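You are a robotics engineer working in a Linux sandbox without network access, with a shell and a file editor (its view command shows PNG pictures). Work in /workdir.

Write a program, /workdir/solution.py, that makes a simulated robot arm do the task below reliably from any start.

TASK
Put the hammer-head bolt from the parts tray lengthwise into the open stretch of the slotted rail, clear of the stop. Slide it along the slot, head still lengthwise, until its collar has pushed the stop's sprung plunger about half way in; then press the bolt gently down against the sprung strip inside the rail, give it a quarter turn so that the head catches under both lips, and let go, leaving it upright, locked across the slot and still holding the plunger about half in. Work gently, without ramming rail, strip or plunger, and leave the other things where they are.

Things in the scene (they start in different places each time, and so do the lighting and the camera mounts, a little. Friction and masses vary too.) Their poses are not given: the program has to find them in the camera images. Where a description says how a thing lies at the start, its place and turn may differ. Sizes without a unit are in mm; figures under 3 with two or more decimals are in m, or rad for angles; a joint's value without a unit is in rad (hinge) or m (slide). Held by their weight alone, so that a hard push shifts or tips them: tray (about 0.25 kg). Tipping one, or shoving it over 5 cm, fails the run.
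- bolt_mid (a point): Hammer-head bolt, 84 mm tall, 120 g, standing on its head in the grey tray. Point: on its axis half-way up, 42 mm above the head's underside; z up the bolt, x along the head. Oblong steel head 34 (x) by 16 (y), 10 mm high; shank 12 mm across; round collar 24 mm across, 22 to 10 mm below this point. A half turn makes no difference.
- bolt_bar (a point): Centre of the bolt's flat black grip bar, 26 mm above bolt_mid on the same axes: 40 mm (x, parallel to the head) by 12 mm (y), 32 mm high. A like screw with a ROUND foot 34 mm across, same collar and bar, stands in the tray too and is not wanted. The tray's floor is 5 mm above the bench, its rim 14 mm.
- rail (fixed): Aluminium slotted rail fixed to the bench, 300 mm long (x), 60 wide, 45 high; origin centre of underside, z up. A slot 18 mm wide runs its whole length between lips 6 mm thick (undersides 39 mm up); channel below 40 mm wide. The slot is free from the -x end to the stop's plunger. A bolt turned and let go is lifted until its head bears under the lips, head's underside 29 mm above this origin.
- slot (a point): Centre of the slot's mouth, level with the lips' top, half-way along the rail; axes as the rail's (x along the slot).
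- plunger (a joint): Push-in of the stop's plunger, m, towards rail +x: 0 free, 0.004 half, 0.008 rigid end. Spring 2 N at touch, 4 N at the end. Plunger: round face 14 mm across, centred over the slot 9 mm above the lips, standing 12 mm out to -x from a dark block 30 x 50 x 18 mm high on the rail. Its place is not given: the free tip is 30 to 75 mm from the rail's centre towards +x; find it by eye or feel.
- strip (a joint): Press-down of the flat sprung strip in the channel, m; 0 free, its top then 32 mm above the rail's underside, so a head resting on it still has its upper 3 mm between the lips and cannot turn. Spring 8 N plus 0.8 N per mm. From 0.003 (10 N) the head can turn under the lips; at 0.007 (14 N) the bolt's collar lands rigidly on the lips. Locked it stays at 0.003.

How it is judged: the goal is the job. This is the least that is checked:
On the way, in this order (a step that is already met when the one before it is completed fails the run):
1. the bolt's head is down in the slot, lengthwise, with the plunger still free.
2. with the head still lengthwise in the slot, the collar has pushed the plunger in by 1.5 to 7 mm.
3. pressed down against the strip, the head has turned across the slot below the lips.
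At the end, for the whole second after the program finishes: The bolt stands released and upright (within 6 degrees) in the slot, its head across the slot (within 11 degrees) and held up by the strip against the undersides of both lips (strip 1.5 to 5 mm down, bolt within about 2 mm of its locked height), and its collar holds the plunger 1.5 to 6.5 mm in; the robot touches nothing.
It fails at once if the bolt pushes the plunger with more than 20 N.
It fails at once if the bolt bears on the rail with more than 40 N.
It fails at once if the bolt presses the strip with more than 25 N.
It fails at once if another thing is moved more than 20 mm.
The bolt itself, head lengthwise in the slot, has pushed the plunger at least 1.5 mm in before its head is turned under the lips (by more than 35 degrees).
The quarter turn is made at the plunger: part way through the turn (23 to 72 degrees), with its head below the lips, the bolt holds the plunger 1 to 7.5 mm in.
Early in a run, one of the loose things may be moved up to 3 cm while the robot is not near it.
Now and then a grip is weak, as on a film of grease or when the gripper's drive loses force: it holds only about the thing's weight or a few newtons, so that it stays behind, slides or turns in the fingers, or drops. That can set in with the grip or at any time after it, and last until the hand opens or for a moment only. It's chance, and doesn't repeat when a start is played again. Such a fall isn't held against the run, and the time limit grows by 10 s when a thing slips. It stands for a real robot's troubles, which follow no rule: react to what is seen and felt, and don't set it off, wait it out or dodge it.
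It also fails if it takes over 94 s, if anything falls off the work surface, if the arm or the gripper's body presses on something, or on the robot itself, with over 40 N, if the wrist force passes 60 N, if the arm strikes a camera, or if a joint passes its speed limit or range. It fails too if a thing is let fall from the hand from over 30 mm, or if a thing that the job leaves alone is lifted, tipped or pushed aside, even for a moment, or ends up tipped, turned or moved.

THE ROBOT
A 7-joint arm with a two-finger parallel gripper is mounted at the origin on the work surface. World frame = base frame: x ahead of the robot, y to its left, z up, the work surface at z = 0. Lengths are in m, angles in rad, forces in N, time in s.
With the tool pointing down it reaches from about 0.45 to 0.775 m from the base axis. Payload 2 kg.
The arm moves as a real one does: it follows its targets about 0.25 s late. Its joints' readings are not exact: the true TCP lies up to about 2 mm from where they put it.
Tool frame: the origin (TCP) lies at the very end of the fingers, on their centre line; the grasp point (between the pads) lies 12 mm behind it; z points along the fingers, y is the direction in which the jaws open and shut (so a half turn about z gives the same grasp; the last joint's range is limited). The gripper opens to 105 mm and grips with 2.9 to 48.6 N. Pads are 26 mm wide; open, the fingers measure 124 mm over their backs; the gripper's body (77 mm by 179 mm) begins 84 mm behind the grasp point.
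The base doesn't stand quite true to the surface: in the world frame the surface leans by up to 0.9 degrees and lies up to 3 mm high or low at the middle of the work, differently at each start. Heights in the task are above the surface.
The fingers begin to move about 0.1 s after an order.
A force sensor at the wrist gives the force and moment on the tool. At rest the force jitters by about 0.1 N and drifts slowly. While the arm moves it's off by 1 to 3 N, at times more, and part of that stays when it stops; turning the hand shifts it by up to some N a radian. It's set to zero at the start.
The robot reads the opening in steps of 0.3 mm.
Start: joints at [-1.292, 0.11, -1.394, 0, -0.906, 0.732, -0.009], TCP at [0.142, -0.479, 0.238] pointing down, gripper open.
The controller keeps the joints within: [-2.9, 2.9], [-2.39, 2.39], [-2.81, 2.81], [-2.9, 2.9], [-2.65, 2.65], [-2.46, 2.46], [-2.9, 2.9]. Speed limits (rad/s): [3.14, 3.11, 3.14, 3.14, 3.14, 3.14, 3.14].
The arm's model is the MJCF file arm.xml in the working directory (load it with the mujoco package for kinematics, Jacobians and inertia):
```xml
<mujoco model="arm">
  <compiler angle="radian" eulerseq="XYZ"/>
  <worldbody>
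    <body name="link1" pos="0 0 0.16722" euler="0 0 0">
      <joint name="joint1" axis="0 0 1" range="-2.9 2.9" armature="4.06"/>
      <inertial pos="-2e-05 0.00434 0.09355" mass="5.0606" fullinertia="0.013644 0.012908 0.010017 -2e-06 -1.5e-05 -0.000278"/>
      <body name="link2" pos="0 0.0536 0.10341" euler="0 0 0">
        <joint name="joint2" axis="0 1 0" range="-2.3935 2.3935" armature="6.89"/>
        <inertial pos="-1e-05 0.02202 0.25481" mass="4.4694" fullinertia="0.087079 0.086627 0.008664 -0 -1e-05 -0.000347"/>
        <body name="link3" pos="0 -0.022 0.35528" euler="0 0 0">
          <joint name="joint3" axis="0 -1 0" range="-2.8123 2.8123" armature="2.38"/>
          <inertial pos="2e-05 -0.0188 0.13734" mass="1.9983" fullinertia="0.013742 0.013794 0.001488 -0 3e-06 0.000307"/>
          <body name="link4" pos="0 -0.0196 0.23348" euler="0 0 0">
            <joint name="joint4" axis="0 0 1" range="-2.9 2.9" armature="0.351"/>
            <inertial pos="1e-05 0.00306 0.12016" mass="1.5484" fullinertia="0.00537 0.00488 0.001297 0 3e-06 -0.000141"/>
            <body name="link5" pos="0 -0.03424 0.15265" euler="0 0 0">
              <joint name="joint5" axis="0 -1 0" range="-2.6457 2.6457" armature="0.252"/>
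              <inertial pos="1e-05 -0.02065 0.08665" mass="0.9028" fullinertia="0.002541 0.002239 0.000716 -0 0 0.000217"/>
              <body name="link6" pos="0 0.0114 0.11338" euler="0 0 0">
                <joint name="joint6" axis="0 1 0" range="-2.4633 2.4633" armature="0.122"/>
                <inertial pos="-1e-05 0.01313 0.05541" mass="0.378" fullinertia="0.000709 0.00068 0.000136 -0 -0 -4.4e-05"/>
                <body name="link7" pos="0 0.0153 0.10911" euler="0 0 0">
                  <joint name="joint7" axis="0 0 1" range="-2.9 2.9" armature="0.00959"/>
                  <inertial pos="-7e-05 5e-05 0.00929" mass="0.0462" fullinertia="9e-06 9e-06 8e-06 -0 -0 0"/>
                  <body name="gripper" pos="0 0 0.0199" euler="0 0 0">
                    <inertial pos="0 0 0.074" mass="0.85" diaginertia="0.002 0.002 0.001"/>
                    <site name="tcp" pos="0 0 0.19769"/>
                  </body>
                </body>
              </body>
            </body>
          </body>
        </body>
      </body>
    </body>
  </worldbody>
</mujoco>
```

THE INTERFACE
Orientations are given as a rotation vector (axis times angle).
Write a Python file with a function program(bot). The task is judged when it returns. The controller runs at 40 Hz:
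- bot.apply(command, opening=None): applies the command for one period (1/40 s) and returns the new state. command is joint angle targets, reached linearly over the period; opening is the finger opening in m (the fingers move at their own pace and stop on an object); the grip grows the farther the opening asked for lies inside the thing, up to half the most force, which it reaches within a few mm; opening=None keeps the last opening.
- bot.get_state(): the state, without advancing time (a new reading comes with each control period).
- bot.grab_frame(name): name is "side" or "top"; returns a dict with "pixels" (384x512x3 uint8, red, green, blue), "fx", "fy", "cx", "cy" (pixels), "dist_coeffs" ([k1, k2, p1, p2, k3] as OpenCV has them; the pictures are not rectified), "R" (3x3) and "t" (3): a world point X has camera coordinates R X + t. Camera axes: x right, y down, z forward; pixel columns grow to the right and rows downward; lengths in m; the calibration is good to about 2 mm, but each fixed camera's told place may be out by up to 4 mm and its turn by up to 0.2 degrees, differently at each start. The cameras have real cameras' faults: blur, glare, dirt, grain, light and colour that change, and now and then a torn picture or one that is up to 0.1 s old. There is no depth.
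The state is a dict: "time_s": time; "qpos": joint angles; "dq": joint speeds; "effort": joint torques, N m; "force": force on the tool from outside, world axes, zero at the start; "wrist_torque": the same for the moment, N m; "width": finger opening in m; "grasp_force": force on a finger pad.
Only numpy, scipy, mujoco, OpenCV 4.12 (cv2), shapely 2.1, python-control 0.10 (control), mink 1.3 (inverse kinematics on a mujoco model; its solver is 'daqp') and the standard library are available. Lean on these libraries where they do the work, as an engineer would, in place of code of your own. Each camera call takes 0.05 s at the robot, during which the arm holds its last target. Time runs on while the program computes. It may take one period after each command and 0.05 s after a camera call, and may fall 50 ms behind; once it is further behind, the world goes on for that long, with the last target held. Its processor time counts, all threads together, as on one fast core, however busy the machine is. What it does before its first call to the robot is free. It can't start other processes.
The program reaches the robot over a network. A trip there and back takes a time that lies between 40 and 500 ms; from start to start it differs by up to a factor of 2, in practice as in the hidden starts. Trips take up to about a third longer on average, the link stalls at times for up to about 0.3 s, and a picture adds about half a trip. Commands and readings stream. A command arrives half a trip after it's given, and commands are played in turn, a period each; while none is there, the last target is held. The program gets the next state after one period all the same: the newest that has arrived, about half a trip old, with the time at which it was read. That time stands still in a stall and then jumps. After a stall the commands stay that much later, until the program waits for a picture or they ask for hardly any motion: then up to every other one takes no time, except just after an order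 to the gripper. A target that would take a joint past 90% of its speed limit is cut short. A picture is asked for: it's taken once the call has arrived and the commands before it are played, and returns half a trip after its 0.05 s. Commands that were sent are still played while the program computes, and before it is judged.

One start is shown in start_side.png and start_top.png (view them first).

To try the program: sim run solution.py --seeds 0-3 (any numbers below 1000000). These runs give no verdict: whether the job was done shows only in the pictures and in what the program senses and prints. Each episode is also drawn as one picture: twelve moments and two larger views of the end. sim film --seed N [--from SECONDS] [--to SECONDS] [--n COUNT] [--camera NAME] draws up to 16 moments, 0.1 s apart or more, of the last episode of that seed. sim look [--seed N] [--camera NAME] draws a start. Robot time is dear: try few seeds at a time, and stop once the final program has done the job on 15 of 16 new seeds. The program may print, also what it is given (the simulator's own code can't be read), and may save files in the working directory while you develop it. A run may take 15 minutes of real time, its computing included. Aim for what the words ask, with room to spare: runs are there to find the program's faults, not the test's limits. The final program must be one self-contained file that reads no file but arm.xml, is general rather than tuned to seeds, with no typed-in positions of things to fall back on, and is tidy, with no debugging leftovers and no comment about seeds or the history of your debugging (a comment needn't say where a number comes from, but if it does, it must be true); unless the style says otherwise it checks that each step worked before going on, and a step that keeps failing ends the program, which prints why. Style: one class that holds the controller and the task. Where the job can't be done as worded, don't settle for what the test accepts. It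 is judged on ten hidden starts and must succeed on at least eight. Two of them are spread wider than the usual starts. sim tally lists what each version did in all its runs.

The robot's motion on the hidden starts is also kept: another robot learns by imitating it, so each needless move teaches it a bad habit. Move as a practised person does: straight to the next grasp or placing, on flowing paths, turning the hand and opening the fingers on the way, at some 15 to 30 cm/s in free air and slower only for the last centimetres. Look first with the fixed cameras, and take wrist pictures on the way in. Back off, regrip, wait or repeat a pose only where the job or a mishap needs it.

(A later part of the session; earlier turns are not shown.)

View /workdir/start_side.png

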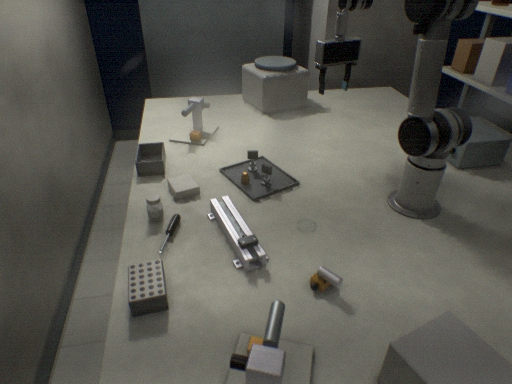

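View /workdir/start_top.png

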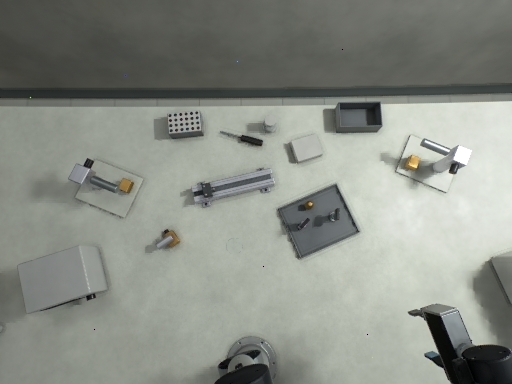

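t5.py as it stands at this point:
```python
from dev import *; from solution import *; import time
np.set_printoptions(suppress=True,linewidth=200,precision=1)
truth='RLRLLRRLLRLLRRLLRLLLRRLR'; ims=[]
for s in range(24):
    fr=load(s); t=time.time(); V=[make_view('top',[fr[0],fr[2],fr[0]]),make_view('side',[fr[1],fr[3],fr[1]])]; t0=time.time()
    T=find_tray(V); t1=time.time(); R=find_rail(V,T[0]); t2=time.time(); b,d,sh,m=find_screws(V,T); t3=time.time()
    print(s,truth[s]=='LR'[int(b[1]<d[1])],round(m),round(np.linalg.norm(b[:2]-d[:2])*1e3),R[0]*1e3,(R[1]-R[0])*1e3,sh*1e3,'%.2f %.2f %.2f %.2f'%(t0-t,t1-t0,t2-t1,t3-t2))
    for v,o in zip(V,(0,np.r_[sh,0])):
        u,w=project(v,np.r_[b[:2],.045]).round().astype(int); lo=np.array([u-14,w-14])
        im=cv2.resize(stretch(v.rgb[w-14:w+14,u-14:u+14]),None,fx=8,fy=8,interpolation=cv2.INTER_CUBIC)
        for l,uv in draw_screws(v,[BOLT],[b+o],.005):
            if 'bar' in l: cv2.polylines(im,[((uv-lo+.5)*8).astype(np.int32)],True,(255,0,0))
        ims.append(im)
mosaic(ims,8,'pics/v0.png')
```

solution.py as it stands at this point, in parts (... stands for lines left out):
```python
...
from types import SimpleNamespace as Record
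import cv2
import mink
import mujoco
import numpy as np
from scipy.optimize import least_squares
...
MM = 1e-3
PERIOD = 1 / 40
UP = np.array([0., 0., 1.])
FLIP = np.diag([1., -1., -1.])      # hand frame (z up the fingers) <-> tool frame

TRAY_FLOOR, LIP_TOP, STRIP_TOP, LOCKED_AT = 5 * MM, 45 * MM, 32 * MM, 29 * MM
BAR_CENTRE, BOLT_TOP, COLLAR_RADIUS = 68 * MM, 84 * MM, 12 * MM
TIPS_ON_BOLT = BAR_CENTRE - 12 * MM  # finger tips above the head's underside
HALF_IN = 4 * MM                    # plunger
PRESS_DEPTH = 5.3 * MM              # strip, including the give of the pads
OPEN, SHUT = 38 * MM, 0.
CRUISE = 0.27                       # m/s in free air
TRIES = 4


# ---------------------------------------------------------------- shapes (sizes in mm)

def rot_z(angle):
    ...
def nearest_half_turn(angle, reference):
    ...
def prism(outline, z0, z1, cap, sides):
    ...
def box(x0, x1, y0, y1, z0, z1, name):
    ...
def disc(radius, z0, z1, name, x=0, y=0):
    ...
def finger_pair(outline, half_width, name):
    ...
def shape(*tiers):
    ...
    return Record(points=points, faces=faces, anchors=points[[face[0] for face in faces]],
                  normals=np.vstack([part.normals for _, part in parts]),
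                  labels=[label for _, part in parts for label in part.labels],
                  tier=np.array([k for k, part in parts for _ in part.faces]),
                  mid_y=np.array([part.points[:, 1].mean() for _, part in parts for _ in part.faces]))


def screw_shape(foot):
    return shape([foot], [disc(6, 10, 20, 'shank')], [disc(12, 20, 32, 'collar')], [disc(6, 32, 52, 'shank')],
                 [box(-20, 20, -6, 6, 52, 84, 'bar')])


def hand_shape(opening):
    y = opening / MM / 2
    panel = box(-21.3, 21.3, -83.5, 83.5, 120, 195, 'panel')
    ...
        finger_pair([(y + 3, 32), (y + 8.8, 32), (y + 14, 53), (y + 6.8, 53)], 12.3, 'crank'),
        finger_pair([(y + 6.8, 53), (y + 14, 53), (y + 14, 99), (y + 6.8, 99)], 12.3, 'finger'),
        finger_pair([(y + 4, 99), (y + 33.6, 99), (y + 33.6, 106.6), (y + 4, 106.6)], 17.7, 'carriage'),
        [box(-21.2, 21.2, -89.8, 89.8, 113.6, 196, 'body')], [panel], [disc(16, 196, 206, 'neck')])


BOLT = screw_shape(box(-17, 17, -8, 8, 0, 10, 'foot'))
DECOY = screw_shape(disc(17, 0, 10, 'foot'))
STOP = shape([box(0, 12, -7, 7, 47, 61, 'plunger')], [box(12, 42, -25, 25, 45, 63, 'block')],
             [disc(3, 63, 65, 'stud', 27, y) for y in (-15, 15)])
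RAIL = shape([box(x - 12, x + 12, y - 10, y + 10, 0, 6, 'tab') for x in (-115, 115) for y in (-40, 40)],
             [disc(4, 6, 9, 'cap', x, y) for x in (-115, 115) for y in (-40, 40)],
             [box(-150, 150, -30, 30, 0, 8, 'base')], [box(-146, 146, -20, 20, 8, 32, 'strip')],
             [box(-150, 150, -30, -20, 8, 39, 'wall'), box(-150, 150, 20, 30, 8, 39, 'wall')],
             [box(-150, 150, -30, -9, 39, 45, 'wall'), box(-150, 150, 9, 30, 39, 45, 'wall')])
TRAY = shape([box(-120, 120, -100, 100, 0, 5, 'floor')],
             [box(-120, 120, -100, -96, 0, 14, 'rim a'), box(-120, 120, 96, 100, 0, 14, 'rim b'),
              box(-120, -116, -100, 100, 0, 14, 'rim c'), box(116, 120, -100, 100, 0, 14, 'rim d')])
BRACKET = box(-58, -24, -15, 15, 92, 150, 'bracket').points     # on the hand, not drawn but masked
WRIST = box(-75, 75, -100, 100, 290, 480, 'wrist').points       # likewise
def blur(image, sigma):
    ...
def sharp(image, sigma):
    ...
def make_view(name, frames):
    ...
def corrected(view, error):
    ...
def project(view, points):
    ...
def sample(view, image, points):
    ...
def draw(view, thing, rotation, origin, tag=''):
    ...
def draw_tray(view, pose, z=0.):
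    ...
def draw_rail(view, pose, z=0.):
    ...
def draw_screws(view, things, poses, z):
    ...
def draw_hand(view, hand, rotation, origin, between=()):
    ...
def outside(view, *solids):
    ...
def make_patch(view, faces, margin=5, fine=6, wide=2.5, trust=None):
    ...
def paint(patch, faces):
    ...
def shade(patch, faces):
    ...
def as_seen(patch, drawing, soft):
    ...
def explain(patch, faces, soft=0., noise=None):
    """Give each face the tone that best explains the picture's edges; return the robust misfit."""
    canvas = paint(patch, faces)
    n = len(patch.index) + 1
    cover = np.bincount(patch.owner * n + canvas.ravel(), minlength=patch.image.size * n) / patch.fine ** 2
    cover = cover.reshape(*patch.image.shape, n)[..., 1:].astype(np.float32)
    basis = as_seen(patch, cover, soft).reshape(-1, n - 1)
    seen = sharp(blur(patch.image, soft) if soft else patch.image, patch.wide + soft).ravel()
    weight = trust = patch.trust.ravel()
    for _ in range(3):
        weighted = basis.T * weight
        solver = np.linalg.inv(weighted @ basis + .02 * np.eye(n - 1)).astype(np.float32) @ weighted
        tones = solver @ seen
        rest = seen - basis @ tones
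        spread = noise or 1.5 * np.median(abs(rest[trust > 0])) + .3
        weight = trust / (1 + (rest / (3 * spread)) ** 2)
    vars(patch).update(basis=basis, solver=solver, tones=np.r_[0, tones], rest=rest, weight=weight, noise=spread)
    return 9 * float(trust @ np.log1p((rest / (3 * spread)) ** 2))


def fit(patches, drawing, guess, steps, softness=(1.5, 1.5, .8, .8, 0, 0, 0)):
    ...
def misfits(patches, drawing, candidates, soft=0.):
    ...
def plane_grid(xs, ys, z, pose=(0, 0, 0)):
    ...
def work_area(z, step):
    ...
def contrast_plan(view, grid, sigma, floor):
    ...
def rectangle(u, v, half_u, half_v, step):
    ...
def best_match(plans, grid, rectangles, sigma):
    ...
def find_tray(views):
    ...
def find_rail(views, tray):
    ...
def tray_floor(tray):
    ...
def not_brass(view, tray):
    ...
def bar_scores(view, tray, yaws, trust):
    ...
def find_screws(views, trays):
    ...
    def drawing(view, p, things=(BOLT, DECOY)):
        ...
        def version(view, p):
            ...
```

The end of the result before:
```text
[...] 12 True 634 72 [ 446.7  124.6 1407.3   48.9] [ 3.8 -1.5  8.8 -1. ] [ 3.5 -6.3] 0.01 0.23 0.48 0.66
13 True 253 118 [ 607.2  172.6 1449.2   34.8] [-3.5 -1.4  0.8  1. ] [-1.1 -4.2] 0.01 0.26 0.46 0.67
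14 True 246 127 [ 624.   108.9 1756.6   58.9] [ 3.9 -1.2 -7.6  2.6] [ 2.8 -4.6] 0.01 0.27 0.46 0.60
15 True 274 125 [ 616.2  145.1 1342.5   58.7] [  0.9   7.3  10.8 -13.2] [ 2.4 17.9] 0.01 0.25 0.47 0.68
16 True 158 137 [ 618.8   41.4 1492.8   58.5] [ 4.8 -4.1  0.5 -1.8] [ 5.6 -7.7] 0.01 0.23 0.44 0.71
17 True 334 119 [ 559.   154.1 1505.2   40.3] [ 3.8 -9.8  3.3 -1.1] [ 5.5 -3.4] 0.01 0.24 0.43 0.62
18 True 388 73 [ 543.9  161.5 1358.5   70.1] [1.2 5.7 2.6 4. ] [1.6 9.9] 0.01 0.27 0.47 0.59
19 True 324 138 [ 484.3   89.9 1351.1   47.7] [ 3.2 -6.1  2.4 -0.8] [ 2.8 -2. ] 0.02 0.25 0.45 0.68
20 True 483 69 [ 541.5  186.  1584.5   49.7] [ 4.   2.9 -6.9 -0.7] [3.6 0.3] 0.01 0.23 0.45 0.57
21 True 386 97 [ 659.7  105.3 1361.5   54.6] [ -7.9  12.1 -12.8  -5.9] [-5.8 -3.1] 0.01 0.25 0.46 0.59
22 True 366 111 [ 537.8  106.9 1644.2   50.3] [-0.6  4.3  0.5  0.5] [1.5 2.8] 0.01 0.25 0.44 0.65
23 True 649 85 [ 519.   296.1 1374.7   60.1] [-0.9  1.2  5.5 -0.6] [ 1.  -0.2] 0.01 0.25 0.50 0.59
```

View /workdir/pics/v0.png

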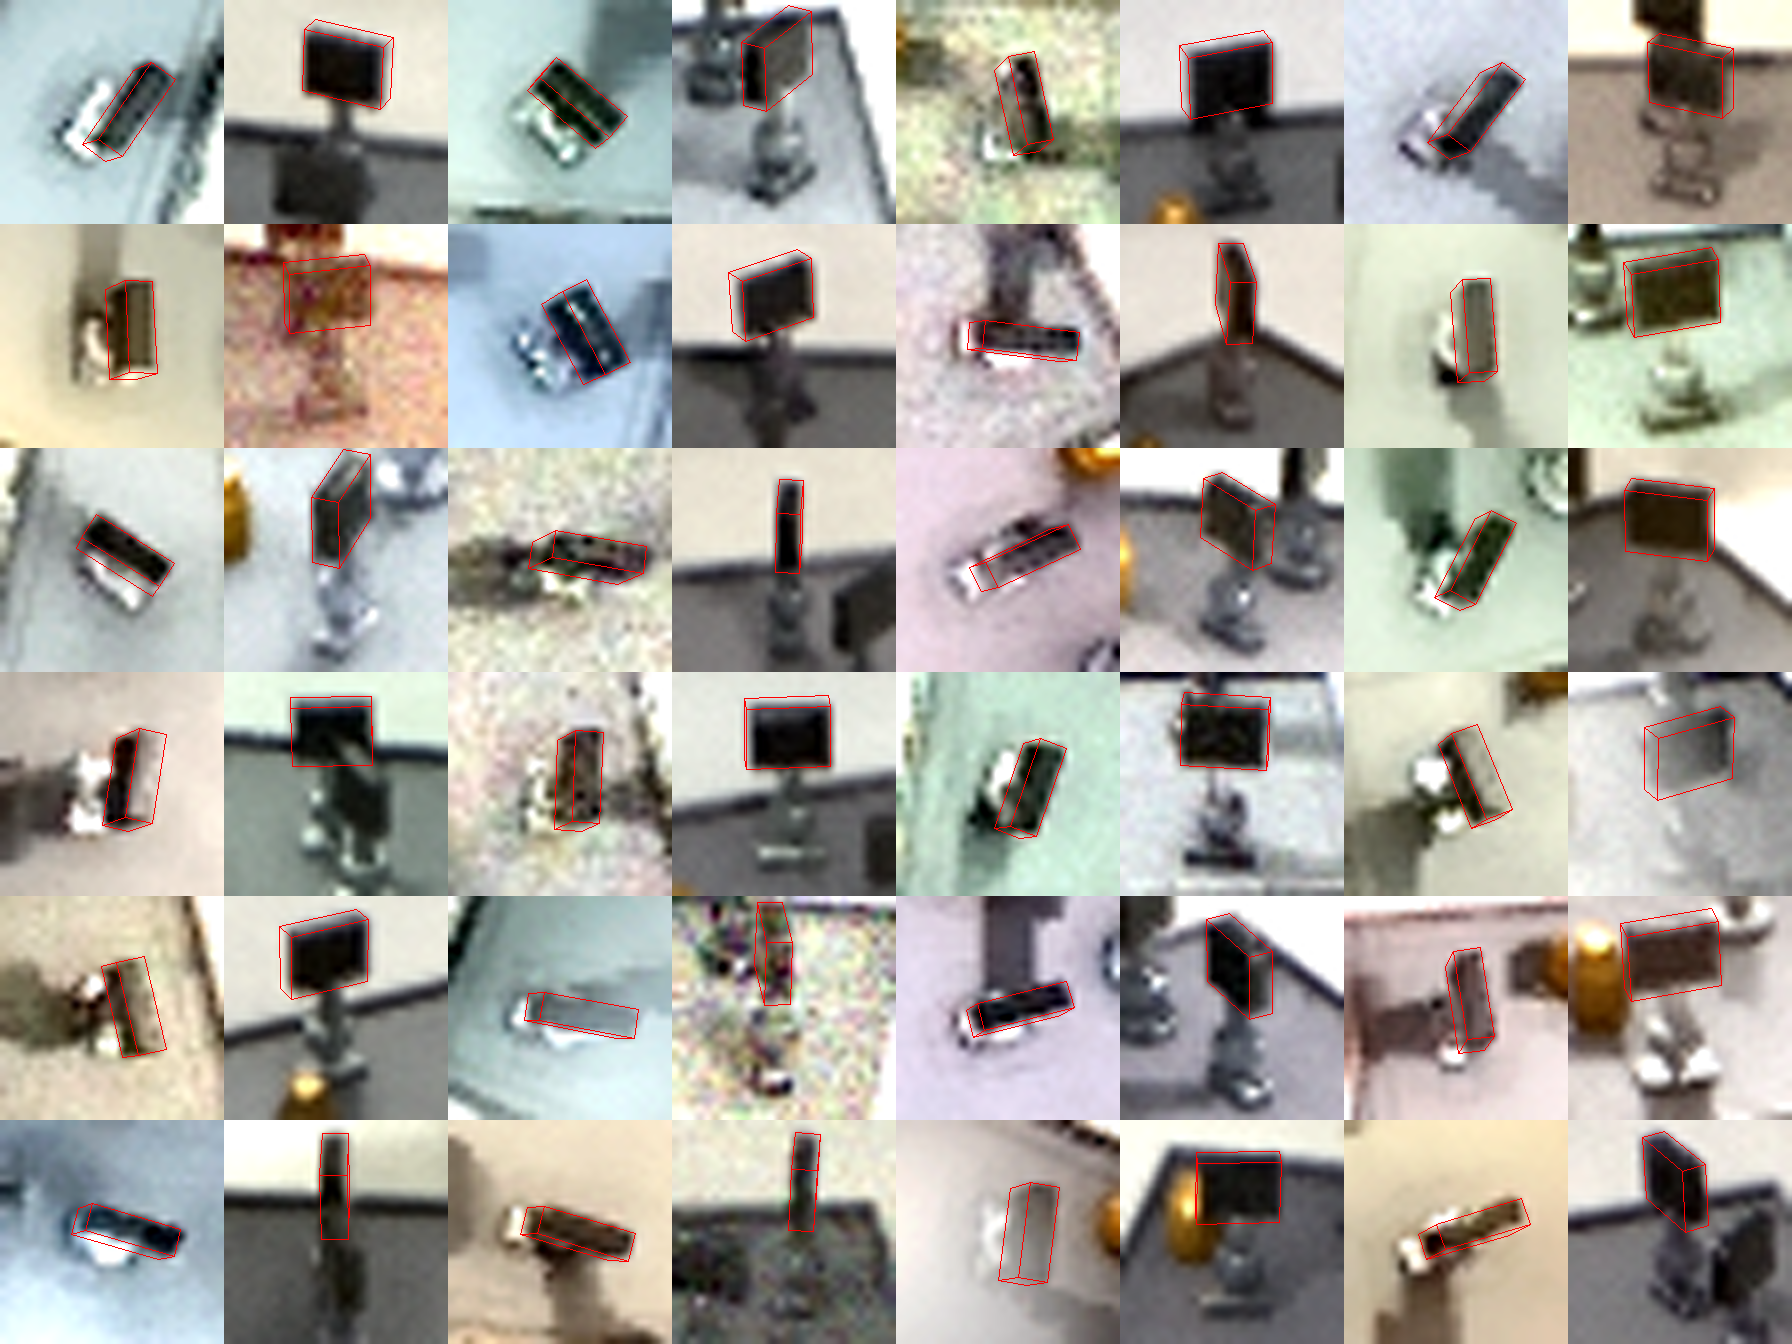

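```bash
cd /workdir; python - <<'E'
s=open('solution.py').read()
s=s.replace('''    weight = trust = patch.trust.ravel()
''','''    ties = .02 * np.eye(n - 1)
    for black in ('0 bar', '1 bar', 'block'):       # all faces of a black part look much the same
        member = np.array([label.startswith(black) for label in patch.index], float)
        ties += 2 * (np.diag(member) - np.outer(member, member) / max(member.sum(), 1))
    weight = trust = patch.trust.ravel()
''').replace("basis + .02 * np.eye(n - 1))","basis + ties)")
s=s.replace('''def screw_shape(foot):
    return shape([foot], [disc(6, 10, 20, 'shank')], [disc(12, 20, 32, 'collar')], [disc(6, 32, 52, 'shank')],
                 [box(-20, 20, -6, 6, 52, 84, 'bar')])''','''def screw_shape(*foot):
    """The bar is drawn a little small, as dark things appear in the pictures."""
    return shape(foot, [disc(6, 10, 20, 'shank')], [disc(12, 20, 32, 'collar')], [disc(6, 32, 52, 'shank')],
                 [box(-19.3, 19.3, -5.5, 5.5, 52.5, 83.5, 'bar')])''')
s=s.replace("DECOY = screw_shape(disc(17, 0, 10, 'foot'))","DECOY = screw_shape(disc(17, 0, 10, 'foot'))\nSUNK_BOLT = screw_shape()           # its head is hidden in the rail")
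s=s.replace("box(12, 42, -25, 25, 45, 63, 'block')","box(12.4, 41.6, -24.5, 24.5, 45, 62.6, 'block')")
s+='''

def fit_hand(view, position, rotation, opening, scene=None, guess=(), steps=()):
    """Where the finger tips' centre appears. scene(parameters, shift) gives the faces behind and those
    between the fingers, with the hand seen moved by shift(points); its parameters are fitted along."""
    hand = hand_shape(opening)
    sight = (position - view.eye) / np.linalg.norm(position - view.eye)

    def drawing(view, p):
        roll, origin = cv2.Rodrigues(sight * p[2])[0], position + p[:2] @ view.R[:2]
        behind, between = scene(p[3:], roll @ rotation, origin) if scene else ([], [])
        return behind + draw_hand(view, hand, roll @ rotation, origin, between)

    hidden = [WRIST] * (view.name == 'top') + [BRACKET] * bool(((view.eye - position) @ rotation)[0] < .1)
    trust = outside(view, *(points @ rotation.T + position for points in hidden))
    start = np.r_[0, 0, 0, guess]
    extent = draw(view, hand, rotation, position) + (scene(guess, rotation, position)[1] if scene else [])
    patch = make_patch(view, extent, margin=5, fine=5, wide=2, trust=trust)
    start[:2] = fit([patch], lambda view, p: drawing(view, np.r_[p, start[2:]]), [0, 0], [MM, MM], (1.5, 1.5, .7))
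    p = fit([patch], drawing, start, [MM, MM, .008, *steps], (1, .5, 0, 0) if len(steps) else (0, 0))
    return position + p[:2] @ view.R[:2], p[3:]


def likeness(before, after, mask):
    """Correlation of two pictures' detail within a mask."""
    a, b = (sharp(blur(view.grey, .8), 3)[mask > 0] for view in (before, after))
    return np.corrcoef(a, b)[0, 1]


# ---------------------------------------------------------------- the robot and the job

class BoltLocker:
    """Controller and task. A pose is [x, y, z, yaw] of the finger tips' centre, the hand pointing down.
    A step that doesn't work out raises RuntimeError, and run() takes the job up again from where it stands."""

    def __init__(self, bot):
        self.bot = bot
        self.model = mujoco.MjModel.from_xml_path('arm.xml')
        self.data = mujoco.MjData(self.model)
        self.ik = mink.Configuration(self.model)
        self.reach = mink.FrameTask('tcp', 'site', 1., .5, lm_damping=1e-6)
        self.posture = mink.PostureTask(self.model, cost=[1e-4, 1e-4, 1e-4, .02, .005, .005, 1e-4])
        self.limits = [mink.ConfigurationLimit(self.model)]
        self.unknowns = {'top': np.zeros(6), 'side': np.zeros(6), 'bench': np.zeros(3)}
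        self.facts = [lambda u: np.r_[u['top'], u['side']] / np.tile([3 * MM] * 3 + [.002] * 3, 2),
                      lambda u: u['bench'] / [2 * MM, .009, .009]]
        self.hand_sightings = []
        self.history = []
        self.take(bot.get_state())
        self.ik.update(self.state['qpos'])
        self.posture.set_target(self.state['qpos'])
        self.command = self.pose.copy()
        self.lag = .3
        self.in_rail = False
        self.tare()

    # ------------------------------------------------------------ sensing and moving

    def take(self, state):
        self.stalled = bool(self.history) and state['time_s'] <= self.history[-1].time
        self.state = state
        self.data.qpos[:] = state['qpos']
        mujoco.mj_kinematics(self.model, self.data)
        self.rotation = self.data.site_xmat[0].reshape(3, 3) @ FLIP
        yaw = np.arctan2(self.rotation[1, 0], self.rotation[0, 0])
        if self.history:
            yaw = np.unwrap([self.pose[3], yaw])[1]
        self.pose = np.r_[self.data.site_xpos[0], yaw]
        if not self.stalled:
            self.history.append(Record(time=state['time_s'], pose=self.pose,
                                       wrench=np.r_[state['force'], state['wrist_torque']]))

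    def send(self, pose, opening=None):
        self.command = np.array(pose, float)
        self.reach.set_target(mink.SE3.from_rotation_and_translation(
            mink.SO3.from_matrix(rot_z(pose[3]) @ FLIP), self.command[:3]))
        for _ in range(2):
            step = mink.solve_ik(self.ik, [self.reach, self.posture], 1., 'daqp', 1e-8, limits=self.limits)
            self.ik.integrate_inplace(step, 1.)
        self.take(self.bot.apply(self.ik.q.copy(), opening))

    def tare(self):
        self.zero = np.mean([moment.wrench for moment in self.history[-8:]], 0)

    def load(self, samples=3):
        """Force and moment on the hand since the last tare."""
        return np.mean([moment.wrench for moment in self.history[-samples:]], 0) - self.zero

    def side_load(self):
        """Level force on the bolt's head, from the moment, which a turn of the hand disturbs less."""
        moment = self.load()[3:]
        return np.array([-moment[1], moment[0], 0]) / HEAD_LEVER

    def speed(self):
        old, new = self.history[-4:][0], self.history[-1]
        return np.linalg.norm((new.pose - old.pose) * [1, 1, 1, .05]) / max(new.time - old.time, PERIOD)

    def wait_until(self, done, seconds, opening=None):
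        for _ in range(int(seconds / PERIOD)):
            self.send(self.command, opening)
            if done() and not self.stalled:
                return True
        return False

    def settle(self):
        self.wait_until(lambda: self.speed() < 2 * MM and np.linalg.norm(self.pose[:3] - self.command[:3]) < MM,
                        self.lag + .7)

    def move(self, *stops, opening=None, guard=None):
        """Flow through the stops: each stretch sets off while the one before is slowing down."""
        origin, stretches, clock = self.command, [], 0.
        for start, stop in zip([origin, *stops], stops):
            change = np.subtract(stop, start)
            cruise = max(np.linalg.norm(change[:3]) / CRUISE, abs(change[3]) / 1.3)
            ramp = np.clip(np.sqrt(cruise * .5), .15, .5)
            stretches.append((change, clock, max(cruise, ramp), ramp))
            clock += max(cruise, ramp)

        def travelled(t, ramp):
            rise = np.clip(t, 0, ramp)
            return rise / 2 - np.sin(np.pi * rise / ramp) * ramp / (2 * np.pi) + max(t - ramp, 0)

        end = max(begin + span + ramp for _, begin, span, ramp in stretches)
        for t in np.arange(PERIOD, end + PERIOD, PERIOD):
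            self.send(origin + sum(change * (travelled(t - begin, ramp) - travelled(t - begin - span, ramp)) / span
                                   for change, begin, span, ramp in stretches), opening)
            if guard:
                guard()

    def halt(self, reason):
        self.move(self.pose)
        raise RuntimeError(reason)

    def guard_bump(self):
        if self.load()[2] > 9:
            self.halt('the hand came down on something')

    def guard_hold(self):
        if self.state['width'] < 7 * MM:
            raise RuntimeError('the bolt has slipped out of the fingers')

    def open_fingers(self):
        self.wait_until(lambda: self.state['width'] > OPEN - 8 * MM, 1 + self.lag, OPEN)

    def close_fingers(self):
        if not self.wait_until(lambda: self.state['grasp_force'] > 18 and 10 * MM < self.state['width'] < 13.5 * MM,
                               .9 + self.lag, SHUT):
            raise RuntimeError('no firm grip on the bar')

    # ------------------------------------------------------------ the survey

    def look(self, name):
        """A picture, with the camera's errors as far as they are known taken out."""
        began = self.bot.get_state()['time_s']
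        view = make_view(name, [self.bot.grab_frame(name) for _ in range(3)])
        self.take(self.bot.get_state())
        self.picture_time = (self.state['time_s'] - began) / 3
        return view

    def true(self, view):
        return corrected(view, self.unknowns[view.name])

    @staticmethod
    def on_bench(u, xy, height=0.):
        return np.r_[xy[:2], height + u['bench'] @ np.r_[1, xy[:2] - np.array([.55, -.05])]]

    def sighting(self, view, seen, where, spread):
        """The fact that the point where(unknowns) appears at `seen` in the view as now corrected.
        spread: how far off that may be, in pixels or as two level vectors."""
        now = self.true(view)
        pixel = project(now, seen)
        scale = np.linalg.inv((project(now, seen + spread) - pixel).T) if np.ndim(spread) else np.eye(2) / spread
        return lambda u: scale @ (project(corrected(view, u[view.name]), where(u)) - pixel)

    def sight_hand(self, view, *scene):
        """Fit the hand in the view, which ties the camera to the arm; return the scene's parameters."""
        position = self.pose[:3]
        seen, values = fit_hand(self.true(view), position, self.rotation, self.state['width'], *scene)
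        self.hand_sightings.append(self.sighting(view, seen, lambda u: position, 1.))
        return seen, values

    def solve(self):
        """The arm's own error changes from place to place, so its newest sighting counts most."""
        names = list(self.unknowns)
        cuts = np.cumsum([len(self.unknowns[name]) for name in names])[:-1]

        def residuals(x):
            u = dict(zip(names, np.split(x, cuts)))
            *older, newest = self.hand_sightings
            return np.concatenate([fact(u) for fact in self.facts] + [fact(u) / .3 for fact in older] + [newest(u) / .1])

        best = least_squares(residuals, np.concatenate(list(self.unknowns.values())), loss='soft_l1', f_scale=2,
                             x_scale=MM, ftol=1e-3, max_nfev=8)
        self.unknowns = dict(zip(names, np.split(best.x, cuts)))

    def new_unknown(self, value):
        name = len(self.unknowns)
        self.unknowns[name] = np.array(value, float)
        return name

    def survey(self):
        views = [self.look('top')]
        self.lag = .17 + self.picture_time
        views.append(self.look('side'))
        self.lag = min(self.lag, .17 + self.picture_time)
        trays = find_tray(views)
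        self.rail_in = dict(zip(('top', 'side'), find_rail(views, trays[0])))
        self.unknowns['rail'] = self.rail_in['top'][:3].copy()
        for view in views:
            pose = self.rail_in[view.name]
            along, across, _ = rot_z(pose[2]).T
            for back, along_spread in ((0., 1.2 * MM), (.15, 20 * MM)):
                self.facts.append(self.sighting(
                    view, np.r_[pose[:2], LIP_TOP] - back * along, lambda u, back=back: self.on_rail(u, -back, LIP_TOP),
                    np.array([along_spread * along, .5 * MM * across])))
        self.note_screws(views, trays)
        for view in views:
            self.sight_hand(view)
        self.solve()

    def note_screws(self, views, trays):
        bolt, decoy, shift, margin = find_screws([self.true(view) for view in views], trays)
        self.bolt, self.decoy = (self.new_unknown(pose[:2]) for pose in (bolt, decoy))
        self.bolt_yaw = bolt[2]
        for name, pose in ((self.bolt, bolt), (self.decoy, decoy)):
            for view, moved in zip(views, (0, shift)):
                self.facts.append(self.sighting(
                    view, np.r_[pose[:2] + moved, TRAY_FLOOR + BAR_CENTRE],
                    lambda u, name=name: self.on_bench(u, u[name], TRAY_FLOOR + BAR_CENTRE), .25))
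        self.tray_view = views[1]
        print('margin', margin)

    def on_rail(self, u, station, height):
        """The point over the slot's middle at `station` beyond the free plunger's tip."""
        x, y, yaw = u['rail']
        return self.on_bench(u, np.array([x + station * np.cos(yaw), y + station * np.sin(yaw)]), height)

    def rail_axes(self):
        return rot_z(self.unknowns['rail'][2]).T

    def station(self, u, point):
        return (point[:2] - u['rail'][:2]) @ rot_z(u['rail'][2])[:2, 0]

    def held(self, pose, height):
        """Function of the unknowns for the point on the held bolt's axis at `height` above its underside."""
        grip, x = self.grip, rot_z(pose[3])[:, 0]
        return lambda u: pose[:3] + u[grip][0] * x + (u[grip][1] + height - TIPS_ON_BOLT) * UP

    def new_grip(self, offset=(0., 0.)):
        """The bolt's place in the fingers: its offsets along the bar and upward."""
        grip = self.grip = self.new_unknown(offset)
        self.facts.append(lambda u: (u[grip] - offset) / (4 * MM))

    def hand_for(self, station, height, yaw):
        """The pose that brings the held bolt's underside to a place on the rail."""
        offset = self.held(np.r_[0, 0, 0, yaw], 0.)(self.unknowns)
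        return np.r_[self.on_rail(self.unknowns, station, height) - offset, yaw]

    def rail_scene(self, view, bolt_faces):
        """Faces behind and between the fingers, with the rail as it was first found in this view."""
        pose = self.rail_in[view.name]
        faces = draw_rail(view, pose)
        stop = [face for face in faces if face[0].startswith(('plunger', 'block', 'stud'))]
        rail = faces[:-len(stop)]
        stop_in_front = (view.eye[:2] - pose[:2]) @ rot_z(pose[2])[:2, 0] > 0
        return (rail, bolt_faces + stop) if stop_in_front else (rail + stop, bolt_faces)

    def sight_held_bolt(self):
        view = self.look('side')
        self.guard_hold()
        true, thing = self.true(view), SUNK_BOLT if self.in_rail else BOLT

        def scene(p, rotation, origin):
            underside = origin + rotation @ [p[0], 0, p[1] - TIPS_ON_BOLT]
            return self.rail_scene(view, draw(true, thing, rotation, underside, '0 '))

        expected = self.unknowns[self.grip]
        seen, offset = self.sight_hand(view, scene, expected, [MM, MM])
        bar, was = (seen + self.rotation @ [e, 0, dz + BAR_CENTRE - TIPS_ON_BOLT] for e, dz in (offset, expected))
        if not self.in_rail and np.linalg.norm(project(true, bar) - project(true, was)) > 1:
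            print('The bolt has shifted in the fingers.')
            self.new_grip(offset)
        self.facts.append(self.sighting(view, bar, self.held(self.pose, BAR_CENTRE), .2))
        self.solve()

    def sight_bolt_in_rail(self, guess):
        """The released bolt's x, y, height and yaw, from a guess at them."""
        view = self.look('side')
        true = self.true(view)

        def scene(p, *_):
            return self.rail_scene(view, draw(true, SUNK_BOLT, rot_z(p[2]), np.r_[p[:2], guess[2]], '0 '))

        _, (x, y, yaw) = self.sight_hand(view, scene, guess[[0, 1, 3]], [MM, MM, .06])
        return np.array([x, y, guess[2], yaw])

    # ------------------------------------------------------------ fetching the bolt

    def easy_yaw(self, yaw, xy):
        """Of the two equal yaws, the one that needs least of the last joint."""
        swing = np.arctan2(xy[1], xy[0]) - np.arctan2(self.command[1], self.command[0])
        return nearest_half_turn(yaw, self.command[3] + swing + self.ik.q[6] - np.clip(self.ik.q[6], -.9, .9))

    def over_bolt(self, height):
        xy = self.unknowns[self.bolt]
        return np.r_[self.on_bench(self.unknowns, xy, TRAY_FLOOR + height), self.easy_yaw(self.bolt_yaw, xy)]

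    def bolt_unmoved(self, view):
        true = self.true(view)
        underside = self.on_bench(self.unknowns, self.unknowns[self.bolt], TRAY_FLOOR)
        around = box(-25, 25, -11, 11, 45, 90, 'bar').points @ rot_z(self.bolt_yaw).T + underside
        alike = likeness(self.tray_view, view, 1 - outside(true, around))
        print('alike', alike)
        return alike > .8

    def look_again(self):
        """Stand aside, out of the top camera's way, and find the screws afresh."""
        aside = self.over_bolt(.19)
        aside[:3] = rot_z(-.3) @ aside[:3]
        aside[3] -= .3
        self.move(np.r_[self.command[:2], aside[2], self.command[3]], aside, opening=OPEN)
        self.settle()
        views = [self.look('top'), self.look('side')]
        self.note_screws(views, find_tray([self.true(view) for view in views]))
        self.solve()

    def pick(self):
        for _ in range(TRIES):
            self.move(self.over_bolt(BOLT_TOP + 45 * MM), opening=OPEN)
            self.settle()
            view = self.look('side')
            if self.bolt_unmoved(view):
                break
            self.look_again()
        else:
            raise RuntimeError('the bolt is not where it was seen')
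        self.sight_hand(view)
        self.solve()
        self.tare()
        grasp = self.over_bolt(TIPS_ON_BOLT)
        self.move(grasp + [0, 0, 55 * MM, 0], grasp, guard=self.guard_bump)
        self.wait_until(lambda: self.guard_bump() or self.pose[2] < grasp[2] + 3 * MM, self.lag + .3)
        self.close_fingers()
        self.new_grip()
        bolt, underside, x = self.bolt, self.held(self.pose, 0.), self.rotation[:, 0]
        self.facts.append(lambda u: np.array([x, UP]) @ (underside(u) - self.on_bench(u, u[bolt], TRAY_FLOOR)) / (.6 * MM))

    def carry(self):
        yaw = self.easy_yaw(self.unknowns['rail'][2], self.unknowns['rail'])
        hover = self.hand_for(ENTRY, LIP_TOP + 11 * MM, yaw)
        high = self.command[2] + BOLT_TOP + 20 * MM
        self.move(np.r_[self.command[:2], high, self.command[3]], np.r_[hover[:2], high, yaw], hover,
                  guard=self.guard_hold)
        self.settle()
        self.sight_held_bolt()

    # ------------------------------------------------------------ work in the rail

    def lower_until_touch(self, aim):
        """Let the head down at `aim`, slowly near lips and strip; return the pose at the touch, if any."""
        lips, strip = (self.hand_for(ENTRY, height, aim[3])[2] for height in (LIP_TOP, STRIP_TOP))
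        self.move(np.r_[aim[:2], max(min(self.command[2], lips + 6 * MM), lips + 2 * MM), aim[3]])
        self.tare()
        while self.pose[2] > strip - 5 * MM and self.command[2] > strip - 10 * MM:
            self.guard_hold()
            if self.load(2)[2] > 2:
                return self.history[-3].pose
            overrun = 1.3 * MM if self.command[2] < strip + 2 * MM else 2.2 * MM
            self.send(self.command - [0, 0, overrun / self.lag * PERIOD * (not self.stalled), 0])
        return None

    def insert(self):
        aim = self.hand_for(ENTRY, STRIP_TOP, nearest_half_turn(self.unknowns['rail'][2], self.command[3]))
        across, side = self.rail_axes()[1], 0
        for offset in np.array([0, 1.4, -1.4, 2.8, -2.8, 4.2, -4.2]) * MM:
            touch = self.lower_until_touch(aim + np.r_[side * offset * across, 0])
            self.in_rail = touch is None or touch[2] < aim[2] + 6.5 * MM
            if touch is None:
                raise RuntimeError('the bolt gives way in the fingers')
            print('touch', (touch - aim) * 1e3)
            if self.in_rail:
                return self.note_strip(touch)
            self.wait_until(lambda: False, self.lag + .15)
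            if self.pose[2] < touch[2] - MM and self.load()[2] < 2:
                continue
            load = self.load(8)
            off_centre = (np.cross(UP, load[3:]) - HEAD_LEVER * load[:3]) @ across
            side = side or -np.sign(off_centre)
            print('lip', off_centre / load[2] * 1e3, load)
            self.move(np.r_[self.command[:2], touch[2] + 5 * MM, aim[3]])
            self.settle()
        raise RuntimeError('the head does not go into the slot')

    def note_strip(self, touch):
        underside = self.held(touch, 0.)
        self.facts.append(lambda u: (underside(u) - self.on_bench(u, underside(u), STRIP_TOP))[2:] / (.3 * MM))
        self.strip_z = touch[2]
        self.aim, self.trim, self.aims = touch.copy(), np.r_[self.command[:3] - touch[:3]], []
        self.trim[2] = min(self.trim[2] + REST_DEPTH, -1.2 * MM)
        self.aim[2] -= REST_DEPTH
        self.aim[3] = self.command[3]
        self.send(self.aim + np.r_[self.trim, 0])
        self.solve()

    def guide(self, target, speed, turn_rate=1.):
        """One period of moving in contact towards a pose. In contact the arm falls short of its targets, so
        the shortfall is added up along the rail and in height; across the rail the hand yields to the slot."""
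        along, across, _ = self.rail_axes()
        if not self.stalled:
            gap = target - self.aim
            gap[:3] -= across * (gap[:3] @ across)
            self.aim = self.aim + gap / max(1, np.linalg.norm(gap[:3]) / (speed * PERIOD), abs(gap[3]) / (turn_rate * PERIOD))
            self.aims.append(self.aim)
            short = (self.aims[-int(self.lag / PERIOD):][0] - self.pose)[:3]
            push = self.side_load() @ across
            self.trim += PERIOD * (.5 / self.lag * (short - across * (short @ across))
                                   + .2 * MM / self.lag * across * (push - np.clip(push, -1.5, 1.5)))
            self.trim = np.clip(self.trim, -6 * MM, 6 * MM)
        self.send(self.aim + np.r_[self.trim, 0])
        self.guard_hold()
        if np.linalg.norm(self.side_load()) > 16 or self.load()[2] > 20:
            self.halt('the bolt jams in the rail')

    def guide_to(self, target, speed, watch, turn_rate=1., near=.35 * MM):
        along = self.rail_axes()[0]
        gap = target - self.aim
        for _ in range(int((np.linalg.norm(gap[:3]) / speed + abs(gap[3]) / turn_rate + self.lag + 2) / PERIOD)):
            self.guide(target, speed, turn_rate)
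            watch()
            gap = target - self.pose
            if max(abs(gap[:3] @ along), abs(gap[2]), abs(gap[3]) * .015) < near:
                break

    def guard_strip(self, least):
        if self.load(5)[2] < least:
            raise RuntimeError('the bolt gives way in the fingers')

    def slide(self):
        """Slide with the head resting on the strip until the plunger's 2 N are felt, and on to half way."""
        along = self.rail_axes()[0]
        self.wait_until(lambda: self.load()[2] > 6, self.lag + .3)
        start = self.pose[:3]
        expected = -COLLAR_RADIUS - self.station(self.unknowns, self.held(self.pose, 0.)(self.unknowns))
        slope = self.unknowns['bench'][1:] @ along[:2]
        step = np.r_[along + slope * UP, 0]
        origin, way, drag = self.aim.copy(), [], []
        while True:
            self.guide(origin + step * (expected + 7 * MM), (2.2 if way and way[-1] > expected - 9 * MM else 3.5) * MM / self.lag)
            self.guard_strip(3)
            way.append((self.pose[:3] - start) @ along)
            drag.append(-(self.side_load() + self.load()[:3]) @ along / 2)
            before = [d for s, d in zip(way, drag) if way[-1] - 5 * MM < s < way[-1] - MM]
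            if way[-1] > expected - 5 * MM and before and drag[-1] > np.median(before) + 1.2:
                break
            if way[-1] > expected + 5 * MM or len(way) * PERIOD > 25 * self.lag:
                raise RuntimeError('the plunger was not felt')
        touch = self.history[-2].pose
        print('plunger', (way[-1] - expected) * 1e3)
        collar = self.held(touch, 0.)
        self.facts.append(lambda u: [(self.station(u, collar(u)) + COLLAR_RADIUS) / (.3 * MM)])
        travel = (touch[:3] - origin[:3]) @ along + HALF_IN
        self.strip_z += slope * travel
        self.guide_to(origin + step * travel, 2.2 * MM / self.lag, lambda: self.guard_strip(3), near=.6 * MM)

    def press(self):
        self.guide_to(np.r_[self.aim[:2], self.strip_z - PRESS_DEPTH, self.aim[3]], 7 * MM, lambda: self.guard_strip(3))
        print('press', self.load(8), (self.strip_z - self.pose[2]) * 1e3)
        self.guard_strip(9.5)

    def turn(self):
        """A quarter turn about the bolt's own axis, clockwise if the last joint has room for it."""
        along = self.rail_axes()[0]
        first = self.aim[3]
        quarter = -np.pi / 2 if self.ik.q[6] < 1.1 else np.pi / 2
        axis = self.held(self.aim, TIPS_ON_BOLT - self.unknowns[self.grip][1])(self.unknowns)
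        offset = self.unknowns[self.grip][0]
        self.turned = True

        def watch():
            self.guard_strip(7)
            if abs(self.load()[5]) > .45 or self.state['width'] > 14 * MM:
                self.halt('the head does not turn')

        for share in np.linspace(0, 1, 70)[1:]:
            yaw = first + quarter * share ** 3 * (10 - 15 * share + 6 * share ** 2)
            target = np.r_[axis - offset * rot_z(yaw)[:, 0], yaw]
            across = np.cross(UP, along)
            self.aim[:3] += across * ((target - self.aim)[:3] @ across)
            self.guide(target, 20 * MM, 1.5)
            watch()
        self.guide_to(target, 10 * MM, watch, near=.6 * MM)

    def centre(self):
        """Side-on, the camera shows where along the bar the fingers hold; put right what that has cost."""
        self.sight_held_bolt()
        along = self.rail_axes()[0]
        depth = self.station(self.unknowns, self.held(self.pose, 0.)(self.unknowns)) + COLLAR_RADIUS
        print('depth', depth * 1e3, 'grip', self.unknowns[self.grip] * 1e3, self.load(8))
        if abs(depth - HALF_IN) > .8 * MM:
            target = self.aim + np.r_[along * (HALF_IN - depth - (self.aim - self.pose)[:3] @ along), 0]
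            self.guide_to(target, 6 * MM, lambda: self.guard_strip(7))

    def let_go(self):
        """Ease off until the lips take the strip's force, open, and draw the fingers up clear of the bar."""
        for _ in range(int(2.5 / PERIOD)):
            if self.load(2)[2] < 7:
                break
            self.send(self.command + [0, 0, 2 * MM / self.lag * PERIOD * (not self.stalled), 0])
        print('caught', (self.strip_z - self.pose[2]) * 1e3)
        self.placed = np.r_[self.held(self.pose, 0.)(self.unknowns), self.pose[3]]
        self.placed[2] = self.on_bench(self.unknowns, self.placed, LOCKED_AT)[2]
        self.command = self.command - [0, 0, MM, 0]
        self.open_fingers()
        self.move(self.pose + [0, 0, 70 * MM, 0])
        self.settle()

    def check(self):
        bolt = self.sight_bolt_in_rail(self.placed)
        depth = self.station(self.unknowns, bolt) + COLLAR_RADIUS
        skew = nearest_half_turn(bolt[3] - self.unknowns['rail'][2] - np.pi / 2, 0)
        print('final', depth * 1e3, np.degrees(skew), (bolt - self.placed) * 1e3)

    def run(self):
        self.survey()
        try:
            self.pick()
            self.carry()
            self.insert()
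            self.slide()
            self.press()
            self.turn()
            self.centre()
            self.let_go()
            self.check()
        except RuntimeError as mishap:
            print('MISHAP', mishap, self.state['time_s'])
            self.wait_until(lambda: False, 1.)


def program(bot):
    BoltLocker(bot).run()
'''
s=s.replace("OPEN, SHUT =","""REST_DEPTH = 0.8 * MM               # the same, while the head only rests on it
ENTRY = -31 * MM                    # where the bolt goes in, from the plunger's tip
HEAD_LEVER = 0.25                   # from the wrist sensor to the held bolt's head
OPEN, SHUT =""")
open('solution.py','w').write(s)
E
cat > wrap.txt <<'E'


import pickle as _pk, os as _os, traceback as _tb
def program(bot):
    rec=[];frames=[];marks=[]
    class B:
        def apply(s,q,o=None):
            st=bot.apply(q,o); rec.append(dict(st,cmd=L.command.copy(),o=o,zero=L.zero.copy())); return st
        def get_state(s): return bot.get_state()
        def grab_frame(s,n):
            f=bot.grab_frame(n); frames.append((n,f,bot.get_state())); return f
    L=BoltLocker(B())
    def timed(n):
        f=getattr(L,n)
        def g(*a,**k):
            marks.append((n,round(bot.get_state()['time_s'],1))); return f(*a,**k)
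        setattr(L,n,g)
    for n in 'survey pick look_again carry insert slide press turn centre let_go check regrip stand_up recover'.split():
        if hasattr(L,n): timed(n)
    np.set_printoptions(suppress=True,precision=2,linewidth=200)
    try: L.run()
    except Exception: print(_tb.format_exc())
    print(' '.join('%s %s'%m for m in marks))
    fn='data/tmp%d.pkl'%_os.getpid(); print(fn); _pk.dump((rec,frames,marks,L.unknowns),open(fn,'wb'))
E
cat > go.sh <<'E'
cat solution.py ${2:-/dev/null} wrap.txt > dbg.py; sim run dbg.py --seeds $1 > run.log; grep -v "data/tmp\|drawn" run.log | sed 's/(forces smoothed.*limit)//'; grep drawn run.log | tail -1
python - <<'F'
import re,os
for blk in re.split(r'\n(?=seed \d+:)','\n'+open('run.log').read()):
    m=re.search(r'seed (\d+):.*?(data/tmp\d+.pkl)',blk,re.S)
    if m: os.rename(m[2],'data/r%d.pkl'%int(m[1]))
F
E
export OMP_NUM_THREADS=1 OPENBLAS_NUM_THREADS=1; python t5.py | cut -c1-110; bash go.sh 0-3
```

```text
0 True 355 116 [ 577.4  247.9 1328.    65.2] [-4.  -1.9 -1.   0.2] [-3.1  2.7] 0.03 0.25 0.46 0.61
1 True 237 98 [ 643.2  197.2 1797.4   45.6] [ 5.5  0.1 -3.8 -0.3] [ 3.2 -4. ] 0.02 0.23 0.53 0.65
2 True 426 116 [ 596.2  207.1 1363.6   51.7] [ 2.4 10.1  4.4  4.6] [ 5.3 16.3] 0.01 0.23 0.44 0.69
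3 True 204 81 [ 553.8  185.2 1607.3   34.2] [-1.2  5.4  3.1  2. ] [-0.7  9. ] 0.01 0.24 0.47 0.59
4 True 320 86 [ 690.9   86.4 1357.5   56.8] [5.3 5.8 5.2 1.3] [7.2 3.9] 0.01 0.25 0.46 0.61
5 True 316 119 [ 670.7  167.8 1458.5   33.3] [ 1.6 -0.4  5.7 -0.8] [ 7.1 10.5] 0.01 0.23 0.48 0.63
6 True 302 129 [ 675.5   65.5 1509.9   74.9] [ 2.1  0.1 -3.8 -1.3] [-0.4  1.6] 0.01 0.24 0.44 0.65
7 True 436 106 [ 589.2  183.4 1431.4   44.6] [ 1.5 -1.6  3.5  0.3] [5.3 5.8] 0.01 0.24 0.46 0.64
8 True 172 122 [ 524.3  216.4 1713.3   69.2] [-2.9 -2.6 -1.4 -0.9] [-1.5 -2.4] 0.01 0.24 0.49 0.64
9 True 317 97 [ 660.9  109.3 1709.2   60.4] [-0.3 13.6  4.4  3.8] [ 2.7 14.4] 0.01 0.26 0.47 0.68
10 True 469 77 [ 601.6  154.6 1392.2   54.4] [-0.3  4.5  3.2 -1.6] [ 2.  10.4] 0.01 0.27 0.47 0.65
11 True 250 72 [ 600.5  110.2 1337.5   41.4] [ 9.4 -0.5 -4.4 -4. ] [9.7 3.5] 0.01 0.24 0.48 0.63
12 True 550 70 [ 446.6  124.3 1407.4   48.7] [ 3.8 -1.1  9.1 -0.8] [ 3.2 -6.2] 0.01 0.24 0.45 0.63
13 True 187 117 [ 607.3  173.1 1449.1   35.6] [-3.6 -1.9  1.1  0.3] [-3.  -0.3] 0.01 0.28 0.51 0.63
14 True 316 127 [ 624.2  108.9 1756.2   58.9] [ 3.9 -2.  -7.1  1.9] [ 3.5 -3.1] 0.01 0.22 0.48 0.63
15 True 376 126 [ 616.3  146.  1342.9   59.7] [  0.6   6.9  11.7 -14.9] [ 1.4 16.8] 0.01 0.28 0.48 0.57
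16 True 284 135 [ 618.8   41.4 1492.7   58.5] [ 4.7 -4.1  1.1 -1.8] [ 3.8 -7.8] 0.01 0.24 0.45 0.67
17 True 255 119 [ 559.1  154.8 1504.9   41. ] [  3.6 -11.    3.8  -2.2] [ 5.4 -3.2] 0.02 0.24 0.45 0.57
18 True 310 73 [ 544.   161.9 1358.8   70.4] [0.9 3.5 1.4 1.9] [1.6 9.9] 0.01 0.23 0.45 0.57
19 True 268 138 [ 484.3   89.8 1351.1   47.5] [ 3.  -6.2  2.9 -0.7] [ 3.2 -1.6] 0.01 0.25 0.44 0.67
20 True 470 70 [ 541.6  186.  1584.4   49.7] [ 4.   2.1 -6.8 -1.4] [3.5 0.4] 0.01 0.23 0.41 0.54
21 True 338 97 [ 659.7  105.2 1361.8   55. ] [ -8.8  12.1  -7.8 -11.7] [-5.3 -3.5] 0.02 0.24 0.44 0.57
22 True 318 110 [ 537.8  107.2 1644.    50.6] [-0.6  3.5  0.9 -0.4] [1.2 1.9] 0.01 0.24 0.46 0.62
23 True 649 85 [ 519.1  296.2 1374.1   60.8] [-1.1  0.2  6.5 -2. ] [ 0.4 -1.9] 0.01 0.22 0.45 0.59
seed 0: ran (28.26 s, 2.07 s of it while the program computed)
  peaks : {'wrist_N': 12.0, 'joint_speed': 0.48}
  printed:
    margin 356.5968475341797
    alike 0.9989348097703261
    touch [-0.03  0.09  3.9   0.1 ]
    plunger 1.0756712582423826
    press [-0.33 -4.32 11.64 -0.95  0.07 -0.01] 4.975785078067077
    depth 4.3441761984852905 grip [ 0.17 -0.95] [ 1.3   1.75 10.58 -0.28 -0.34  0.02]
    caught 3.49191528749547
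    final 3.0495042336840235 -1.131760690697721 [ -0.22  -1.27   0.   -23.4 ]
    survey 0.0 pick 2.0 carry 6.5 insert 11.1 slide 13.7 press 17.1 turn 19.0 centre 23.0 let_go 23.5 check 26.4
seed 1: ran (30.74 s, 2.23 s of it while the program computed)
  peaks : {'wrist_N': 14.86, 'joint_speed': 0.48}
  printed:
    margin 242.63868713378906
    alike 0.9750606463616179
    touch [-0.03  0.11  1.74  0.13]
    plunger -1.8965346243826757
    press [-0.78 -3.82 11.58 -0.81  0.3   0.01] 4.987708766122992
    depth 3.7146811851617567 grip [ 1.57 -0.75] [ 1.8  -1.85 11.29 -0.3   0.33 -0.01]
    caught 3.1988540560099614
    final 2.9547917735819467 4.639815436231583 [-1.66 -1.14  0.   76.83]
    survey 0.0 pick 2.2 carry 7.4 insert 11.6 slide 14.7 press 19.2 turn 21.2 centre 25.3 let_go 25.9 check 28.7
seed 2: ran (29.32 s, 2.07 s of it while the program computed)
  peaks : {'wrist_N': 11.94, 'joint_speed': 0.48}
  printed:
    margin 468.7857971191406
    alike 0.9925770180954304
    touch [-0.04 -0.01  4.77 -0.05]
    plunger 0.5117844981746243
    press [-1.03 -4.1  11.62 -0.96  0.25  0.  ] 4.9500286206432955
    depth 5.455513379583079 grip [1.67 0.13] [ 0.82 -3.53 12.3  -0.77  0.16  0.03]
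    caught 3.428023585825293
    final 2.6692681890259013 -3.1955442030691605 [ -0.26  -1.37   0.   -61.63]
    survey 0.0 pick 2.0 carry 6.9 insert 11.0 slide 13.5 press 16.6 turn 18.7 centre 22.7 let_go 24.5 check 27.5
seed 3: ran (29.9 s, 2.0 s of it while the program computed)
  peaks : {'wrist_N': 12.59, 'joint_speed': 0.48}
  printed:
    margin 227.1342315673828
    alike 0.9975158178881127
    touch [-0.06  0.21  0.69  0.38]
    plunger -1.580603282822033
    press [-0.86 -4.81 11.83 -1.21  0.18 -0.01] 4.9860140341174
    depth 4.469881194359183 grip [ 0.23 -1.18] [-0.46 -1.67 12.42 -0.49  0.08  0.03]
    caught 3.328661875005065
    final 4.067957079172669 2.2212389932974546 [-0.34 -0.34  0.   35.89]
    survey 0.0 pick 2.1 carry 6.9 insert 11.6 slide 15.0 press 17.8 turn 20.2 centre 24.2 let_go 24.9 check 27.9
4 run
seed 3 drawn, picture: /workdir/pics/film_34_3.png
```

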